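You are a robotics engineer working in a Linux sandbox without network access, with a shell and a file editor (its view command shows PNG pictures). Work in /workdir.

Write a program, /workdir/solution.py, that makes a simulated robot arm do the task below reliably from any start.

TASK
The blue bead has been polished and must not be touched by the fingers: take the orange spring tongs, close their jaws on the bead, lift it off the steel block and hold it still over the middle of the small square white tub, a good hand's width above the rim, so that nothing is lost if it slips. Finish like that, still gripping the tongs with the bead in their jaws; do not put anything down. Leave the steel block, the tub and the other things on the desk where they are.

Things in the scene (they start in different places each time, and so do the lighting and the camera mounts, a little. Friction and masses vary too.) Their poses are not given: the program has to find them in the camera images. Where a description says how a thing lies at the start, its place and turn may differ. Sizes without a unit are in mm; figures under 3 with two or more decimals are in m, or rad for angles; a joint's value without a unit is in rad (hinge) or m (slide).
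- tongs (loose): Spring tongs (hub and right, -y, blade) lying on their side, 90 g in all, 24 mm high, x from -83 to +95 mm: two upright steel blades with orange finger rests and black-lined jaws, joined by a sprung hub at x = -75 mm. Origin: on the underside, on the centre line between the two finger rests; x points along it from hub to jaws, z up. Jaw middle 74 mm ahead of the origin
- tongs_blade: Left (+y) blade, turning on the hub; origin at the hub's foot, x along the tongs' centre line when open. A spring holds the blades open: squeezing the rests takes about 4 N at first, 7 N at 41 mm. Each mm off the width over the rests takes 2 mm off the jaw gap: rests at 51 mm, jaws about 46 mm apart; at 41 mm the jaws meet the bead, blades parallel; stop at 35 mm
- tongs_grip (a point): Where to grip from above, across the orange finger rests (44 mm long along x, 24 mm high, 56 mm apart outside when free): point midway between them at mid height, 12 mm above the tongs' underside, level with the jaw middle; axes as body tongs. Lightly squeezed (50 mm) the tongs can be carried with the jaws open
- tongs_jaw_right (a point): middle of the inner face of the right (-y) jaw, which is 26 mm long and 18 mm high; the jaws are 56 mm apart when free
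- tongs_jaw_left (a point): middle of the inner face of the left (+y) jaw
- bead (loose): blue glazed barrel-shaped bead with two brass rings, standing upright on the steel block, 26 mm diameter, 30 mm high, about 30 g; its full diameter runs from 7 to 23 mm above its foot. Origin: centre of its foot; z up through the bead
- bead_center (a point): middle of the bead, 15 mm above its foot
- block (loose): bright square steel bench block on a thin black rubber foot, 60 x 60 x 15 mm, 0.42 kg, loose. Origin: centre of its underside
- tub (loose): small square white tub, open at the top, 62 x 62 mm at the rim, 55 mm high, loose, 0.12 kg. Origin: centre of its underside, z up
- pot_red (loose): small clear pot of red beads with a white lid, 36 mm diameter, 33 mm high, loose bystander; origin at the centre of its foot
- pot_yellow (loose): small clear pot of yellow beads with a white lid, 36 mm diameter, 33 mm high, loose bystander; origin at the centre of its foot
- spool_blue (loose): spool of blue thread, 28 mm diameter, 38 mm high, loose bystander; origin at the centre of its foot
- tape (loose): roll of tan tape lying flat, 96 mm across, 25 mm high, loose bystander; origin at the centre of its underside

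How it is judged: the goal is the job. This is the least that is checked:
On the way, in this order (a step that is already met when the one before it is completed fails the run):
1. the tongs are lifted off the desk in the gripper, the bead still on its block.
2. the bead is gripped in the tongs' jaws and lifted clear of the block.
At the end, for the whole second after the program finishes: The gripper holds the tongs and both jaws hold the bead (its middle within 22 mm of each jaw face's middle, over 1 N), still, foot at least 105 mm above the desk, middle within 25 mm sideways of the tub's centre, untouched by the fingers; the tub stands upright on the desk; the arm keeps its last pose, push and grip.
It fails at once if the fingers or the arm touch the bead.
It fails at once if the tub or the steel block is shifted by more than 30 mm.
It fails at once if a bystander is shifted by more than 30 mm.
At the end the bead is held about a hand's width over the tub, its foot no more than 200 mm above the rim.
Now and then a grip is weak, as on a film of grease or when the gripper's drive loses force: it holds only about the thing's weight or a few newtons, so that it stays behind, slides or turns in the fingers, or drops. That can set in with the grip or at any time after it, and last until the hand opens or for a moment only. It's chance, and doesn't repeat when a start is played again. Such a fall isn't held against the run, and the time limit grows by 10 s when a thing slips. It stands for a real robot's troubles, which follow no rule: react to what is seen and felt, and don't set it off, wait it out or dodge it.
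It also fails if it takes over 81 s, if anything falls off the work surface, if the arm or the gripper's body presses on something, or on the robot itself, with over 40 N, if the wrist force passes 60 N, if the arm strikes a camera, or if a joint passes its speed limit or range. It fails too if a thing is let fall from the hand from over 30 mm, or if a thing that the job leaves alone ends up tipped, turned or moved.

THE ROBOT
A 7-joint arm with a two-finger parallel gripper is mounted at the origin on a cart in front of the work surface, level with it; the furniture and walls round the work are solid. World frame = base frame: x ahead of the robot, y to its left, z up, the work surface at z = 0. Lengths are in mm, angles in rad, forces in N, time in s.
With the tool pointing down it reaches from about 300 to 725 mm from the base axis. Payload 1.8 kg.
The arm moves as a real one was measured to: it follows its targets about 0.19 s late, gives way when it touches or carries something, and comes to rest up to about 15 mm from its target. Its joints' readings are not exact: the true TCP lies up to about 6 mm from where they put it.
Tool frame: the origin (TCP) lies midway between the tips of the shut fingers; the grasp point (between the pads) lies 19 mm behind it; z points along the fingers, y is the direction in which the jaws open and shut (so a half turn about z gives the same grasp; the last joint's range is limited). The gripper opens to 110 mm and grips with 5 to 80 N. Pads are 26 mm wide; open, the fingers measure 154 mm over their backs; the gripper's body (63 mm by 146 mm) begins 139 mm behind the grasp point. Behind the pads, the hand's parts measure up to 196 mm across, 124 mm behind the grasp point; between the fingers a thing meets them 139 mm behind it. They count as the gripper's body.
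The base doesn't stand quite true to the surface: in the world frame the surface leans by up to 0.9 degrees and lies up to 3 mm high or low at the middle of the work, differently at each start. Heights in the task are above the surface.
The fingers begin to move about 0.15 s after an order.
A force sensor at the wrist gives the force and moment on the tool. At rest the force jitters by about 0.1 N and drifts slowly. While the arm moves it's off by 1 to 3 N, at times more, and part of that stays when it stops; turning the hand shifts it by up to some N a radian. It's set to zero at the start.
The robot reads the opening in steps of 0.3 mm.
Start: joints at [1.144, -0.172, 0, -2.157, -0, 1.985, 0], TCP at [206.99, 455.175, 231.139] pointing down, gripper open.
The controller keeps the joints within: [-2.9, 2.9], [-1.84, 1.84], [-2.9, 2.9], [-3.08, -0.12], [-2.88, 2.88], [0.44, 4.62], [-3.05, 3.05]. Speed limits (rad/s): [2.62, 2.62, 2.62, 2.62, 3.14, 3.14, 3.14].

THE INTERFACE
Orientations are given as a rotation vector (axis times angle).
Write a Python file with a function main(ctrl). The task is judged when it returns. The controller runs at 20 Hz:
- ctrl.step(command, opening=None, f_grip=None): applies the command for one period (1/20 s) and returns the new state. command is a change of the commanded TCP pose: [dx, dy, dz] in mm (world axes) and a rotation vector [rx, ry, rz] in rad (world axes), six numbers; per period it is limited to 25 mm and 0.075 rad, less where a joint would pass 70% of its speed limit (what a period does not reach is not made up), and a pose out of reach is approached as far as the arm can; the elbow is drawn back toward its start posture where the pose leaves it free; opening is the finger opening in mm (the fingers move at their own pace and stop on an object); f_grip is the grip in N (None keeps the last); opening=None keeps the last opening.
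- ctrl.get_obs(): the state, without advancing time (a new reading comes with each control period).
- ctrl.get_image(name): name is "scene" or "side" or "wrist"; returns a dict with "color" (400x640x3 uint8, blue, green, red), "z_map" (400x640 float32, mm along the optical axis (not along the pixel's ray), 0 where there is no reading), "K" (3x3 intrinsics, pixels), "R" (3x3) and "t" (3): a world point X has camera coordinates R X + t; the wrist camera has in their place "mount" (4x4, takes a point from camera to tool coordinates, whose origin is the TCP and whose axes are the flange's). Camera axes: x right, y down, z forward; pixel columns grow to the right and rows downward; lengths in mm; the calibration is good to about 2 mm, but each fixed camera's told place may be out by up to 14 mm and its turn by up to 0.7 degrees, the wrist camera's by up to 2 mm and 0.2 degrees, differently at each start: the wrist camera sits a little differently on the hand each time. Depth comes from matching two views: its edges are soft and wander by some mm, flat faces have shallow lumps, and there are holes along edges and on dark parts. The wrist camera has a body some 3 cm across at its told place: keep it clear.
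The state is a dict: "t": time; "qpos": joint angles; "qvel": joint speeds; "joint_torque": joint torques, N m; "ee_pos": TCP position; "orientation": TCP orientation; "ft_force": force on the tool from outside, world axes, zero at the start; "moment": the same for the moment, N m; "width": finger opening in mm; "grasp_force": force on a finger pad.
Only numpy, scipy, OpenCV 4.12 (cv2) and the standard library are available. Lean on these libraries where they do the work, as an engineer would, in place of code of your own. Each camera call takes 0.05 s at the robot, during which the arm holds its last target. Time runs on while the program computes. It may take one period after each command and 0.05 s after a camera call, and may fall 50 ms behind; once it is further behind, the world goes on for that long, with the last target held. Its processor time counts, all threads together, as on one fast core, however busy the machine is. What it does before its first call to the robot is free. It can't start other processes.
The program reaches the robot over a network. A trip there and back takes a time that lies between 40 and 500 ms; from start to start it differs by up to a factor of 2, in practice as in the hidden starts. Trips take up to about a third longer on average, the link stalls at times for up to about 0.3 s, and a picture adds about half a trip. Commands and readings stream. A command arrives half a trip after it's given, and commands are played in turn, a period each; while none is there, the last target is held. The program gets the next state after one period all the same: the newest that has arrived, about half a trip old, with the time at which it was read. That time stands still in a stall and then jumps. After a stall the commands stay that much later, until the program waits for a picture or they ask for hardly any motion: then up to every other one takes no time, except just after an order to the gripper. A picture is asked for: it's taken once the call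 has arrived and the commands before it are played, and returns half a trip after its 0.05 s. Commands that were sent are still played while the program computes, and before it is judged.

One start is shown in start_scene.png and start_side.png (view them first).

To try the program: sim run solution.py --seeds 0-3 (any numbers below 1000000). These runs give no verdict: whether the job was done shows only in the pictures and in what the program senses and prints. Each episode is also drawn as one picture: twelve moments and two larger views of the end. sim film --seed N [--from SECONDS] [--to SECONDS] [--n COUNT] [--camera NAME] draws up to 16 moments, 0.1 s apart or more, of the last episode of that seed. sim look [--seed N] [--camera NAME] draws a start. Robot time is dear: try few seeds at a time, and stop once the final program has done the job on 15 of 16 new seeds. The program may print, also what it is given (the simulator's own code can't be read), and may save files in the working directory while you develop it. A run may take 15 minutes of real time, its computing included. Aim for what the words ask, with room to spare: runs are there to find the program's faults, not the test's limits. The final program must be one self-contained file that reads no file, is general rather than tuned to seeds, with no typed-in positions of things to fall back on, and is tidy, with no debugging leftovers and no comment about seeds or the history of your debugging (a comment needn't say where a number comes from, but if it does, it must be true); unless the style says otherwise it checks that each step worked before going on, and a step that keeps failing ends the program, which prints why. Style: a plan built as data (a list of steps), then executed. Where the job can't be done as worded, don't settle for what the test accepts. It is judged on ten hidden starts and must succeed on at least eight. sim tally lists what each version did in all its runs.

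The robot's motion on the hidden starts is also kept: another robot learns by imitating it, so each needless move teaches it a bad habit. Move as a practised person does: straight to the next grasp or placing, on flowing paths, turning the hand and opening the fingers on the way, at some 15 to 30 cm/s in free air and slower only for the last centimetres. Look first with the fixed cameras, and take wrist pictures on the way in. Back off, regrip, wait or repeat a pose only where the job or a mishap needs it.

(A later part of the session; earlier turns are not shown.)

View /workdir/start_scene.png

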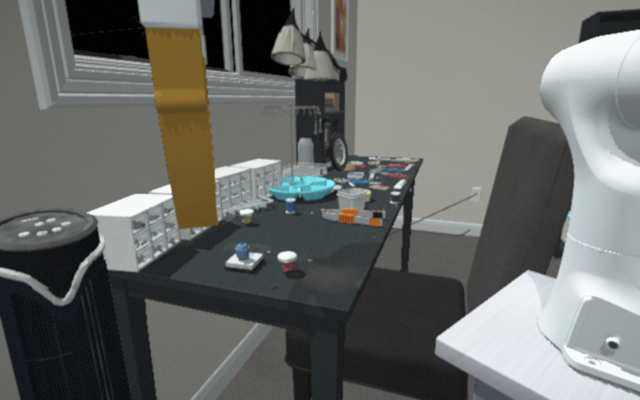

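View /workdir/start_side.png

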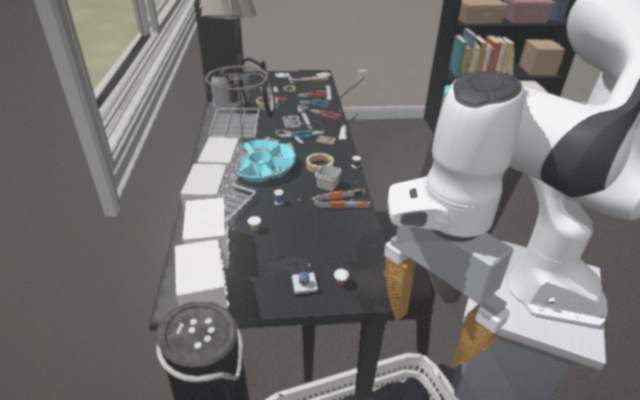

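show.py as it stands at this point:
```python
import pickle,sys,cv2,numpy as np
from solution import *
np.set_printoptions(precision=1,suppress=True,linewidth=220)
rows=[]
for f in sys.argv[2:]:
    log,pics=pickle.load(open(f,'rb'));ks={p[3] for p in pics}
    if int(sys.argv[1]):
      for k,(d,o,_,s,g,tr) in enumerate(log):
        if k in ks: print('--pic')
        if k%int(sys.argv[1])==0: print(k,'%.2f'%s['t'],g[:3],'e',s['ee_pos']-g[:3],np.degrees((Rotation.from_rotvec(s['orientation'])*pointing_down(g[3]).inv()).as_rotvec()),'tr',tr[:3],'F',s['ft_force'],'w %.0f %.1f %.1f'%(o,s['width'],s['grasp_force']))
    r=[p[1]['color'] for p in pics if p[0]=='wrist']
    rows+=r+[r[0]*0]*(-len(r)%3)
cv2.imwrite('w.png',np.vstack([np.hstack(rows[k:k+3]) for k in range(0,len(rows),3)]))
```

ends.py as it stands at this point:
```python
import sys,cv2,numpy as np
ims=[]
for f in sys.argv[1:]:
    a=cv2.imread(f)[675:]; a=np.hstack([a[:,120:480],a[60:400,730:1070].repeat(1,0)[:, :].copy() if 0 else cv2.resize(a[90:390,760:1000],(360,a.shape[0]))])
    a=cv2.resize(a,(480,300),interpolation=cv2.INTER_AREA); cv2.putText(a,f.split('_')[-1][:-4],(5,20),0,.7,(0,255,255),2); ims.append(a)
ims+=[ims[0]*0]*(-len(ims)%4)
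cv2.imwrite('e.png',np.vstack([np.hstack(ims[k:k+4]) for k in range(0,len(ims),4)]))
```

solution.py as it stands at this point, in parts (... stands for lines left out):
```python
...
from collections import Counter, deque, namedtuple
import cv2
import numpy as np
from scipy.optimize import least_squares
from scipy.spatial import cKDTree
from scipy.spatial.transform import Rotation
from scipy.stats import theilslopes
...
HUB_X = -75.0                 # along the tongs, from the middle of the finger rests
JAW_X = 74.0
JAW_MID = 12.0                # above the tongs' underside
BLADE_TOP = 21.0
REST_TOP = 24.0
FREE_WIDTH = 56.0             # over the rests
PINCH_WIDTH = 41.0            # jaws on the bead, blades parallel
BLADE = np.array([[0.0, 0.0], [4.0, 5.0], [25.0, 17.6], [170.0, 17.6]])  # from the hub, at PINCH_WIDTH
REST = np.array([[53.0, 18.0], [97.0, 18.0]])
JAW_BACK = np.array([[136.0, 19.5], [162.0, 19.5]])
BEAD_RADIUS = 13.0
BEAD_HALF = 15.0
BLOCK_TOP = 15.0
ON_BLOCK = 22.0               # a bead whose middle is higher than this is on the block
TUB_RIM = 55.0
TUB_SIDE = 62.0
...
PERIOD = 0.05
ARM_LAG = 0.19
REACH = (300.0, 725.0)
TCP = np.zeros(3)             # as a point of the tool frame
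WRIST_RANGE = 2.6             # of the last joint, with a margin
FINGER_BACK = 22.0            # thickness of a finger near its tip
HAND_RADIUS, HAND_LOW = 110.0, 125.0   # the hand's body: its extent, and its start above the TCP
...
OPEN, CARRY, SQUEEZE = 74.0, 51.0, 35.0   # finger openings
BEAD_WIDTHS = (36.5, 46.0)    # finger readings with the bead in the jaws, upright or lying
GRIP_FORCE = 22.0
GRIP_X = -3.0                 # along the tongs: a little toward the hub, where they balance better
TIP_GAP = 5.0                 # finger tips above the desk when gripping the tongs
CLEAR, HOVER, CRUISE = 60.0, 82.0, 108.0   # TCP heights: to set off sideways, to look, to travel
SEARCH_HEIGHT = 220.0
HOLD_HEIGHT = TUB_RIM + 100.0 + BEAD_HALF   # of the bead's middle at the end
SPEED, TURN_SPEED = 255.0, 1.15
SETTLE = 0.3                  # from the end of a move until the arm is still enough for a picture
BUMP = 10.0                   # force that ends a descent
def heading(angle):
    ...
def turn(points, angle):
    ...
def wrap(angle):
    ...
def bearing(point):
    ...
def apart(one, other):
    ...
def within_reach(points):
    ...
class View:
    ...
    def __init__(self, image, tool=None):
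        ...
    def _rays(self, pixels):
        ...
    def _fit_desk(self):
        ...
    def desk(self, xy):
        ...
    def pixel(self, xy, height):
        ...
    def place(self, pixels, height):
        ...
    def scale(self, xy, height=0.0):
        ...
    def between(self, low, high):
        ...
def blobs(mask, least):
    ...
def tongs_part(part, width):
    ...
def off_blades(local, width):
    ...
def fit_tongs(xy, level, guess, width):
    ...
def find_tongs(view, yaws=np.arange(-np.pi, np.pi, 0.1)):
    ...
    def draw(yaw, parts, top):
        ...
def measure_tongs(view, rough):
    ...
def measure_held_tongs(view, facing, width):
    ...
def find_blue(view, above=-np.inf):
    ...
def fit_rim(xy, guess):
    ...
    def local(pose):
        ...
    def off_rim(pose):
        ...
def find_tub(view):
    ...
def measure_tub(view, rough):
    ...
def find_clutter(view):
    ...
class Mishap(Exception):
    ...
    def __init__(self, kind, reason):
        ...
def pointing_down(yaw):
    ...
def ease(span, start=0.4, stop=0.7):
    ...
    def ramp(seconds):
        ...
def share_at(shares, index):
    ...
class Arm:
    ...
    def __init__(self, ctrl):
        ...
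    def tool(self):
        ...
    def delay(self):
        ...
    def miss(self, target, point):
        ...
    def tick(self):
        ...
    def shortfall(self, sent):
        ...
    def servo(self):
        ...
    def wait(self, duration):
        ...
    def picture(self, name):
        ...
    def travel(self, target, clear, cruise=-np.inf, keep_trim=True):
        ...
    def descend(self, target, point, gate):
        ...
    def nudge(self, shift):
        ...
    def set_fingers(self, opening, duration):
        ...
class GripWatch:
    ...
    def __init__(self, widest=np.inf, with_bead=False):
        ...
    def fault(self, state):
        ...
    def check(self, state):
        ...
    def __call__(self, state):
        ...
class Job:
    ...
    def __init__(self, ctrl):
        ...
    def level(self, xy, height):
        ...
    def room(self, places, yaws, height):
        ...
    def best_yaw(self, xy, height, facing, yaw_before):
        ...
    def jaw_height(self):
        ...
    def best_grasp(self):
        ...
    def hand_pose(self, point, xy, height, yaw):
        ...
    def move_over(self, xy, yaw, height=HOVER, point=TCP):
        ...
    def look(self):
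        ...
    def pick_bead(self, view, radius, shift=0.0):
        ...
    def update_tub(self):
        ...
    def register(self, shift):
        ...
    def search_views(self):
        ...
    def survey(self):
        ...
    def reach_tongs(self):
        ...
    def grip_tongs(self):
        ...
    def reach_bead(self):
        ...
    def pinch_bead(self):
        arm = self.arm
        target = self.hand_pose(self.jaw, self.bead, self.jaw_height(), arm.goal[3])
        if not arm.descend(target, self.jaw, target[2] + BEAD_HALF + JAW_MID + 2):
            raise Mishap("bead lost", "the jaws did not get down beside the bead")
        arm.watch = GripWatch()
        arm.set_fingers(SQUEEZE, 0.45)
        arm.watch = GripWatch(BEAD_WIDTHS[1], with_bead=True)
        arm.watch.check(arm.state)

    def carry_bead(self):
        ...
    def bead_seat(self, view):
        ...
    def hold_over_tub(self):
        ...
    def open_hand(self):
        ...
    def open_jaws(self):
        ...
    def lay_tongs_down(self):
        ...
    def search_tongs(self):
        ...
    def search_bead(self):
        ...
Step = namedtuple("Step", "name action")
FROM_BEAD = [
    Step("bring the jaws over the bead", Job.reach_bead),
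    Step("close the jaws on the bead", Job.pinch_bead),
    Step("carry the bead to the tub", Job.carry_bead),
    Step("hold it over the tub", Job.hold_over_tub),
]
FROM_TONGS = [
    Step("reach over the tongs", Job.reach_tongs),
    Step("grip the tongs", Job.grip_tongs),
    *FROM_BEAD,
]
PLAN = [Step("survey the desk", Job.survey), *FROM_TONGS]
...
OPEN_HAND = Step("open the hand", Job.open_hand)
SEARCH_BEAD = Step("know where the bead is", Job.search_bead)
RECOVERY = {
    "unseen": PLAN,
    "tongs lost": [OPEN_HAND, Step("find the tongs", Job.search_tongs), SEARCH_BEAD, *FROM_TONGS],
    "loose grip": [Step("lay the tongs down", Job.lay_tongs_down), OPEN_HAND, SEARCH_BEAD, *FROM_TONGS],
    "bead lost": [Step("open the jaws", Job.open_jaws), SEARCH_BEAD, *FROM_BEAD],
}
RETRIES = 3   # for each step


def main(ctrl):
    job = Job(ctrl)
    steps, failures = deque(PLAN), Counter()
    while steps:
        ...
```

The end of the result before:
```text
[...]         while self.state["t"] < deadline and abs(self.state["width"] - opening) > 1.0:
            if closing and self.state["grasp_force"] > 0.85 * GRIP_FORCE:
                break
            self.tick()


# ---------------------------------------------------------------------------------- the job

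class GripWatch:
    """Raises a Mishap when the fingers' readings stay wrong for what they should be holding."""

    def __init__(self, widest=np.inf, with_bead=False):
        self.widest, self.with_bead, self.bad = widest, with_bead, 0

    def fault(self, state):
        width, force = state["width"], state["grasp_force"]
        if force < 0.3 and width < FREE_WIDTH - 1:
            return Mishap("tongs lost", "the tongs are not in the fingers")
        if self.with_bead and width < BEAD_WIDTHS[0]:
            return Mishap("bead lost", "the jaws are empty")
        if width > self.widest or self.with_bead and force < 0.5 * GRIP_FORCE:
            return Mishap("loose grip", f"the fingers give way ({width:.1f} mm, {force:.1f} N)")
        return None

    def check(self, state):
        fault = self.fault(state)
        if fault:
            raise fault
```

```bash
cd /workdir; python3 show.py 0 d/r_561942_19030.pkl;  python3 -c "
import cv2;a=cv2.imread('w.png')[:1600];cv2.imwrite('w.png',a)"
```

View /workdir/w.png

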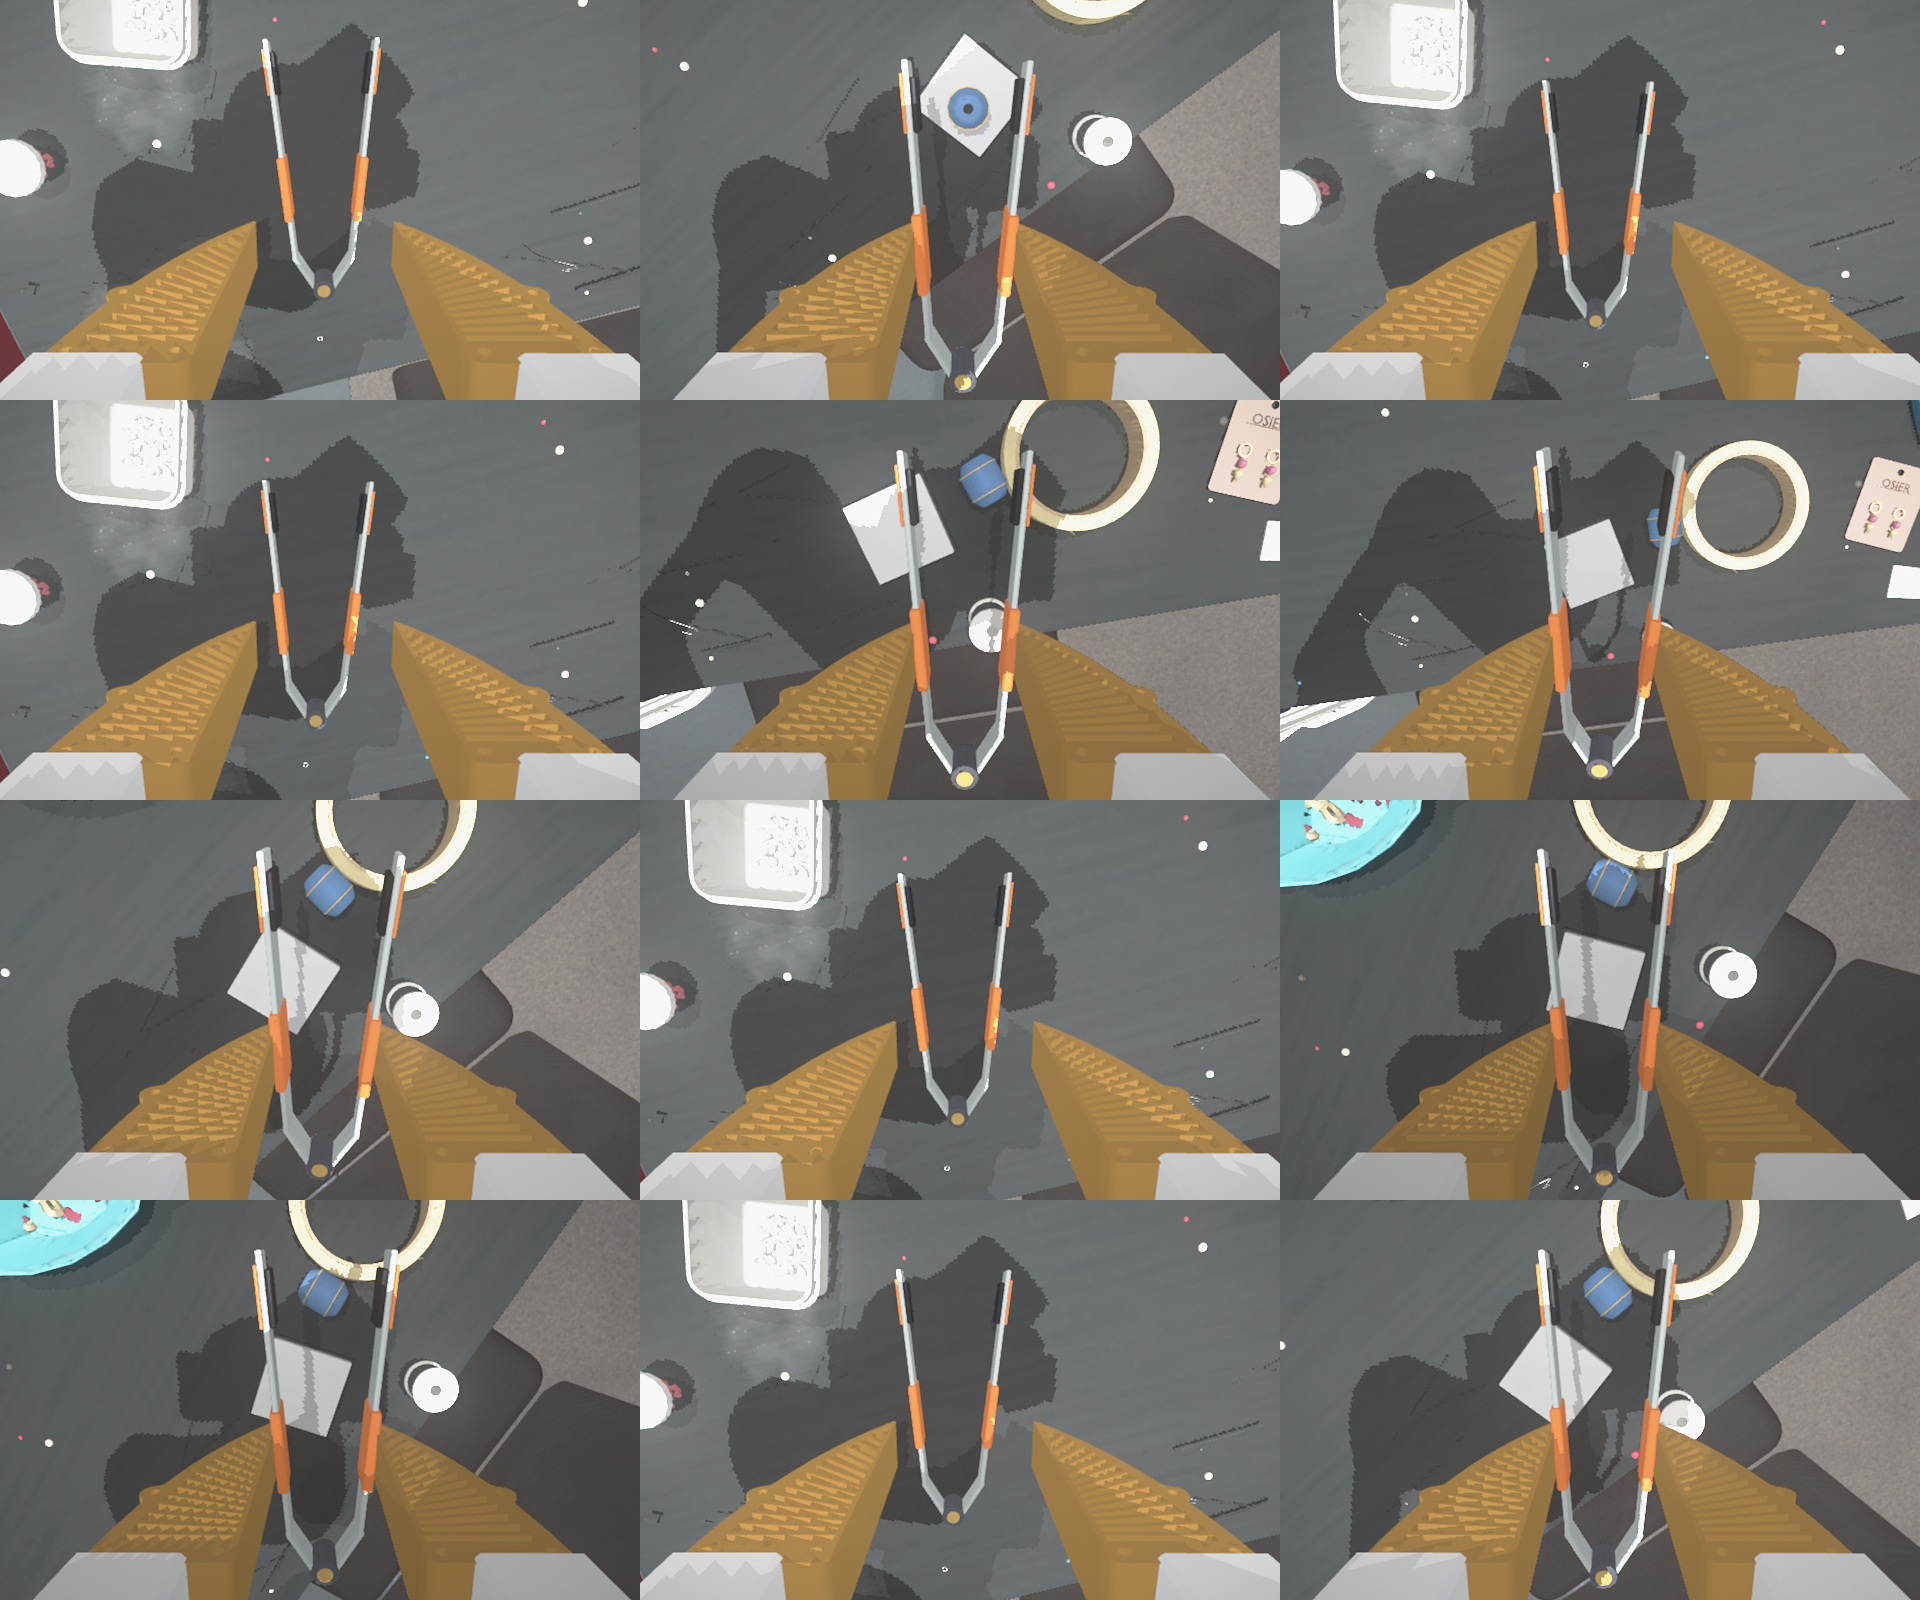

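```bash
cd /workdir; python3 - <<'E'
s=open('solution.py').read()
def rep(a,b):
    global s
    assert s.count(a)==1,(s.count(a),a)
    s=s.replace(a,b)
rep('''        target = self.hand_pose(self.jaw, self.bead, self.jaw_height(), arm.goal[3])
''','''        target = self.hand_pose(self.jaw, self.bead, self.jaw_height(), arm.goal[3])
        room = self.room([target[:2]], [target[3] + (self.facing < 0) * np.pi], self.jaw_height() - JAW_MID)
        if self.bead[2] < ON_BLOCK and room[0] < 4:
            raise Mishap("hopeless", "the bead has rolled where there is no room for the tongs")
''')
rep("RETRIES = 3 ","RETRIES = 2 ")
open('solution.py','w').write(s)
E
cat > t3.py <<'E'
import pickle
from solution import *
for f in ('d/r_561942_19030.pkl','d/r_561942_18666.pkl','d/r_557828_18692.pkl'):
    log,pics=pickle.load(open(f,'rb'))
    class C:
        def get_obs(s): return log[0][3]|{'t':0}
        def get_image(s,n): return pics[0][1]
    j=Job(C());j.survey()
    for k,(n,i,s,q) in enumerate(pics):
        if n!='wrist':continue
        j.arm.state=s;v=View(i,j.arm.tool)
        if j.shift is None: j.register(measure_tongs(v,find_tongs(v))[0][:2]-j.tongs[:2]);continue
        if 49<s['width']<53:
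            b=j.pick_bead(v,999)
            if b is None: continue
            j.bead=b;y=log[q-1][4][3];ty=y if (b[:2]-s['ee_pos'][:2])@heading(y)>0 else y+np.pi
            print(f,round(s['t']),b.round(),j.room([b[:2]-74*heading(ty)],[ty],j.jaw_height()-12))
E
python3 t3.py; grep -n -i "dbg\|seed" solution.py; sim run solution.py --seeds 200-207 | grep -v ": done"
```

```text
d/r_561942_19030.pkl 9 [ 655. -272.   31.] [35.49859741]
d/r_561942_19030.pkl 26 [ 710. -317.   13.] [2.78836019]
d/r_561942_19030.pkl 31 [ 707. -312.   22.] [2.04428746]
d/r_561942_19030.pkl 33 [ 709. -320.   13.] [0.23159035]
d/r_561942_19030.pkl 45 [ 709. -319.   13.] [0.52434267]
d/r_561942_19030.pkl 50 [ 708. -320.   13.] [2.10922109]
d/r_561942_19030.pkl 62 [ 710. -320.   13.] [2.022801]
d/r_561942_19030.pkl 68 [ 709. -320.   13.] [1.89403624]
d/r_561942_19030.pkl 80 [ 710. -320.   13.] [1.58015019]
d/r_561942_18666.pkl 9 [ 655. -272.   31.] [35.54397193]
d/r_561942_18666.pkl 25 [ 706. -185.   13.] [15.76540243]
d/r_557828_18692.pkl 9 [704.  74.  31.] [37.82113696]
d/r_557828_18692.pkl 26 [557.  42.  16.] [32.09166533]
seed 200: ran (14.52 s, 0.37 s of it while the program computed)
  peaks (forces smoothed over 0.04 s; joint_speed as a share of its limit): {'wrist_N': 2.36, 'joint_speed': 0.35}
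  printed:
    The bead is 5 mm off the tub's middle, its foot 94 mm above the rim.
seed 201: ran (15.47 s, 0.28 s of it while the program computed)
  peaks (forces smoothed over 0.04 s; joint_speed as a share of its limit): {'wrist_N': 2.41, 'joint_speed': 0.28}
  printed:
    The bead is 4 mm off the tub's middle, its foot 100 mm above the rim.
seed 202: ran (15.75 s, 0.29 s of it while the program computed)
  peaks (forces smoothed over 0.04 s; joint_speed as a share of its limit): {'wrist_N': 2.47, 'joint_speed': 0.24}
  printed:
    The bead is 12 mm off the tub's middle, its foot 89 mm above the rim.
seed 203: ran (15.83 s, 0.27 s of it while the program computed)
  peaks (forces smoothed over 0.04 s; joint_speed as a share of its limit): {'wrist_N': 2.4, 'joint_speed': 0.22}
  printed:
    The bead is 7 mm off the tub's middle, its foot 99 mm above the rim.
seed 204: ran (15.1 s, 0.28 s of it while the program computed)
  peaks (forces smoothed over 0.04 s; joint_speed as a share of its limit): {'wrist_N': 2.49, 'joint_speed': 0.25}
  printed:
    The bead is 2 mm off the tub's middle, its foot 95 mm above the rim.
seed 205: ran (15.05 s, 0.39 s of it while the program computed)
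  peaks (forces smoothed over 0.04 s; joint_speed as a share of its limit): {'wrist_N': 2.61, 'joint_speed': 0.26}
  printed:
    The bead is 3 mm off the tub's middle, its foot 95 mm above the rim.
seed 206: ran (15.82 s, 0.32 s of it while the program computed)
  peaks (forces smoothed over 0.04 s; joint_speed as a share of its limit): {'wrist_N': 2.45, 'joint_speed': 0.33}
  printed:
    The bead is 4 mm off the tub's middle, its foot 93 mm above the rim.
seed 207: ran (16.82 s, 0.3 s of it while the program computed)
  peaks (forces smoothed over 0.04 s; joint_speed as a share of its limit): {'wrist_N': 2.42, 'joint_speed': 0.2}
  printed:
    The bead is 10 mm off the tub's middle, its foot 93 mm above the rim.
seed 200 drawn, picture: /workdir/pics/film_44_200.png
seed 201 drawn, picture: /workdir/pics/film_44_201.png
seed 202 drawn, picture: /workdir/pics/film_44_202.png
seed 203 drawn, picture: /workdir/pics/film_44_203.png
seed 204 drawn, picture: /workdir/pics/film_44_204.png
seed 205 drawn, picture: /workdir/pics/film_44_205.png
seed 206 drawn, picture: /workdir/pics/film_44_206.png
seed 207 drawn, picture: /workdir/pics/film_44_207.png
8 run
```

```bash
cd /workdir; sim run solution.py --seeds 208-215 | grep -v ": done"; python3 ends.py $(ls pics/film_*_2[01][0-9].png | sort -t_ -k3); sim tally
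```

View /workdir/e.png

```text
seed 208: ran (15.22 s, 0.29 s of it while the program computed)
  peaks (forces smoothed over 0.04 s; joint_speed as a share of its limit): {'wrist_N': 2.54, 'joint_speed': 0.4}
  printed:
    The bead is 6 mm off the tub's middle, its foot 94 mm above the rim.
seed 209: ran (15.66 s, 0.28 s of it while the program computed)
  peaks (forces smoothed over 0.04 s; joint_speed as a share of its limit): {'wrist_N': 2.49, 'joint_speed': 0.27}
  printed:
    The bead is 6 mm off the tub's middle, its foot 93 mm above the rim.
seed 210: ran (16.05 s, 0.34 s of it while the program computed)
  peaks (forces smoothed over 0.04 s; joint_speed as a share of its limit): {'wrist_N': 2.48, 'joint_speed': 0.42}
  printed:
    The bead is 2 mm off the tub's middle, its foot 91 mm above the rim.
seed 211: ran (15.92 s, 0.35 s of it while the program computed)
  peaks (forces smoothed over 0.04 s; joint_speed as a share of its limit): {'wrist_N': 2.37, 'joint_speed': 0.48}
  printed:
    The bead is 4 mm off the tub's middle, its foot 95 mm above the rim.
seed 212: ran (17.2 s, 0.29 s of it while the program computed)
  peaks (forces smoothed over 0.04 s; joint_speed as a share of its limit): {'wrist_N': 2.28, 'joint_speed': 0.23}
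  printed:
    The bead is 7 mm off the tub's middle, its foot 92 mm above the rim.
seed 213: ran (15.28 s, 0.31 s of it while the program computed)
  peaks (forces smoothed over 0.04 s; joint_speed as a share of its limit): {'wrist_N': 2.44, 'joint_speed': 0.29}
  printed:
    The bead is 3 mm off the tub's middle, its foot 92 mm above the rim.
seed 214: ran (15.58 s, 0.3 s of it while the program computed)
  peaks (forces smoothed over 0.04 s; joint_speed as a share of its limit): {'wrist_N': 2.34, 'joint_speed': 0.2}
  printed:
    The bead is 4 mm off the tub's middle, its foot 89 mm above the rim.
seed 215: ran (16.87 s, 0.3 s of it while the program computed)
  peaks (forces smoothed over 0.04 s; joint_speed as a share of its limit): {'wrist_N': 2.37, 'joint_speed': 0.44}
  printed:
    The bead is 7 mm off the tub's middle, its foot 99 mm above the rim.
seed 208 drawn, picture: /workdir/pics/film_52_208.png
seed 209 drawn, picture: /workdir/pics/film_52_209.png
seed 210 drawn, picture: /workdir/pics/film_52_210.png
seed 211 drawn, picture: /workdir/pics/film_52_211.png
seed 212 drawn, picture: /workdir/pics/film_52_212.png
seed 213 drawn, picture: /workdir/pics/film_52_213.png
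seed 214 drawn, picture: /workdir/pics/film_52_214.png
seed 215 drawn, picture: /workdir/pics/film_52_215.png
8 run
version 1, probe.py: 2 runs, on seeds 0-1; peak wrist force 0 N, highest fall 0 mm, largest shift of a thing to be left alone 0 mm
version 2, probe2.py: 1 runs, on seeds 1; peak wrist force 1 N, highest fall 0 mm, largest shift of a thing to be left alone 0 mm
version 3, probe.py: 10 runs, on seeds 10-11,13,15,18,20,23,25,28,31; peak wrist force 0 N, highest fall 0 mm, largest shift of a thing to be left alone 0 mm
version 4, dev.py: 2 runs, on seeds 0-1; peak wrist force 3 N, highest fall 0 mm, largest shift of a thing to be left alone 0 mm
version 5, dev.py: 4 runs, on seeds 10-11,13,23; peak wrist force 3 N, highest fall 0 mm, largest shift of a thing to be left alone 0 mm
version 6, devf.py: 6 runs, on seeds 10-11,13,15,18,23; peak wrist force 8 N, highest fall 98 mm, largest shift of a thing to be left alone 2 mm
version 7, dev.py: 8 runs, on seeds 100-107; peak wrist force 3 N, highest fall 0 mm, largest shift of a thing to be left alone 0 mm
version 8, devf.py: 3 runs, on seeds 10-11,13; peak wrist force 7 N, highest fall 32 mm, largest shift of a thing to be left alone 9 mm
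version 9, solution.py as it stands: 16 runs, on seeds 200-215; peak wrist force 3 N, highest fall 0 mm, largest shift of a thing to be left alone 0 mm
```

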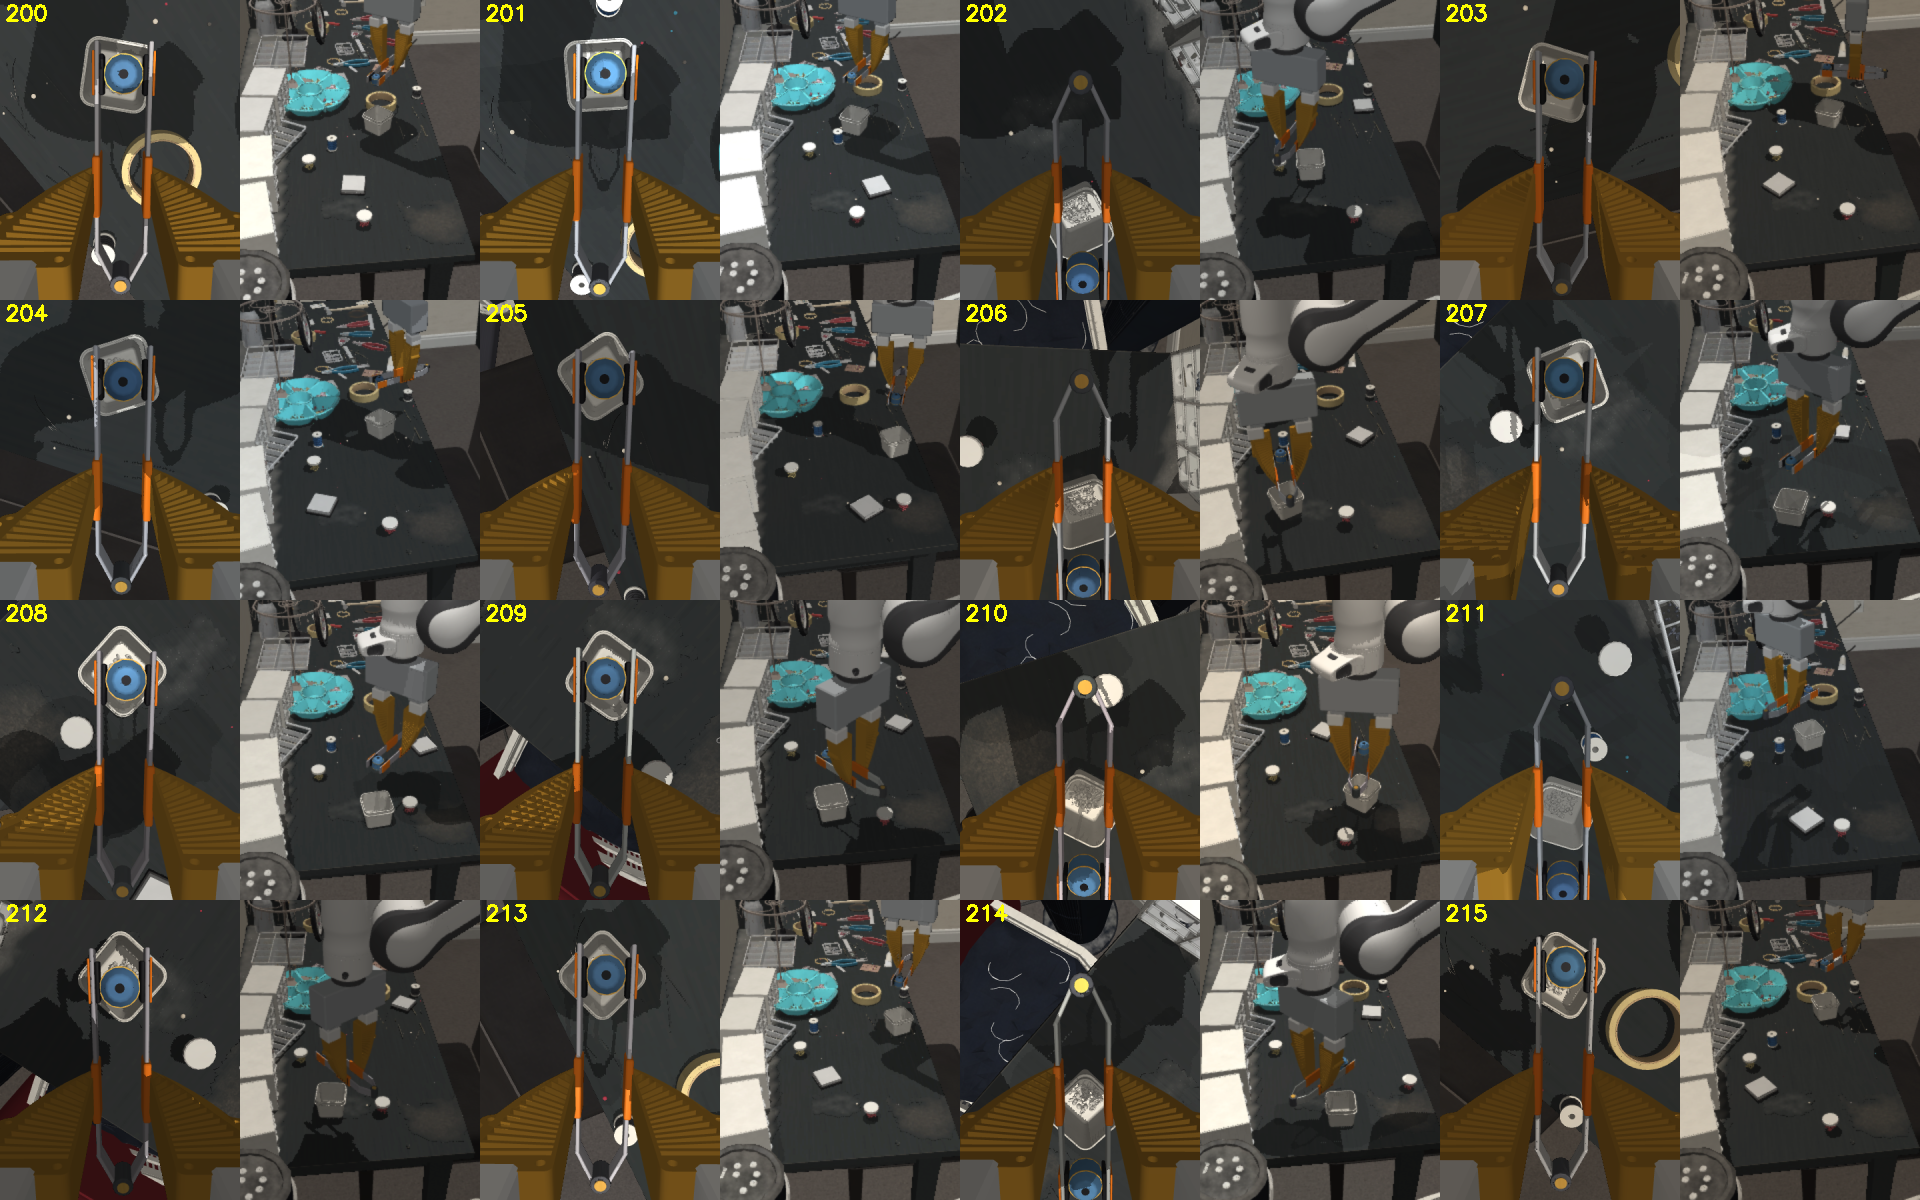

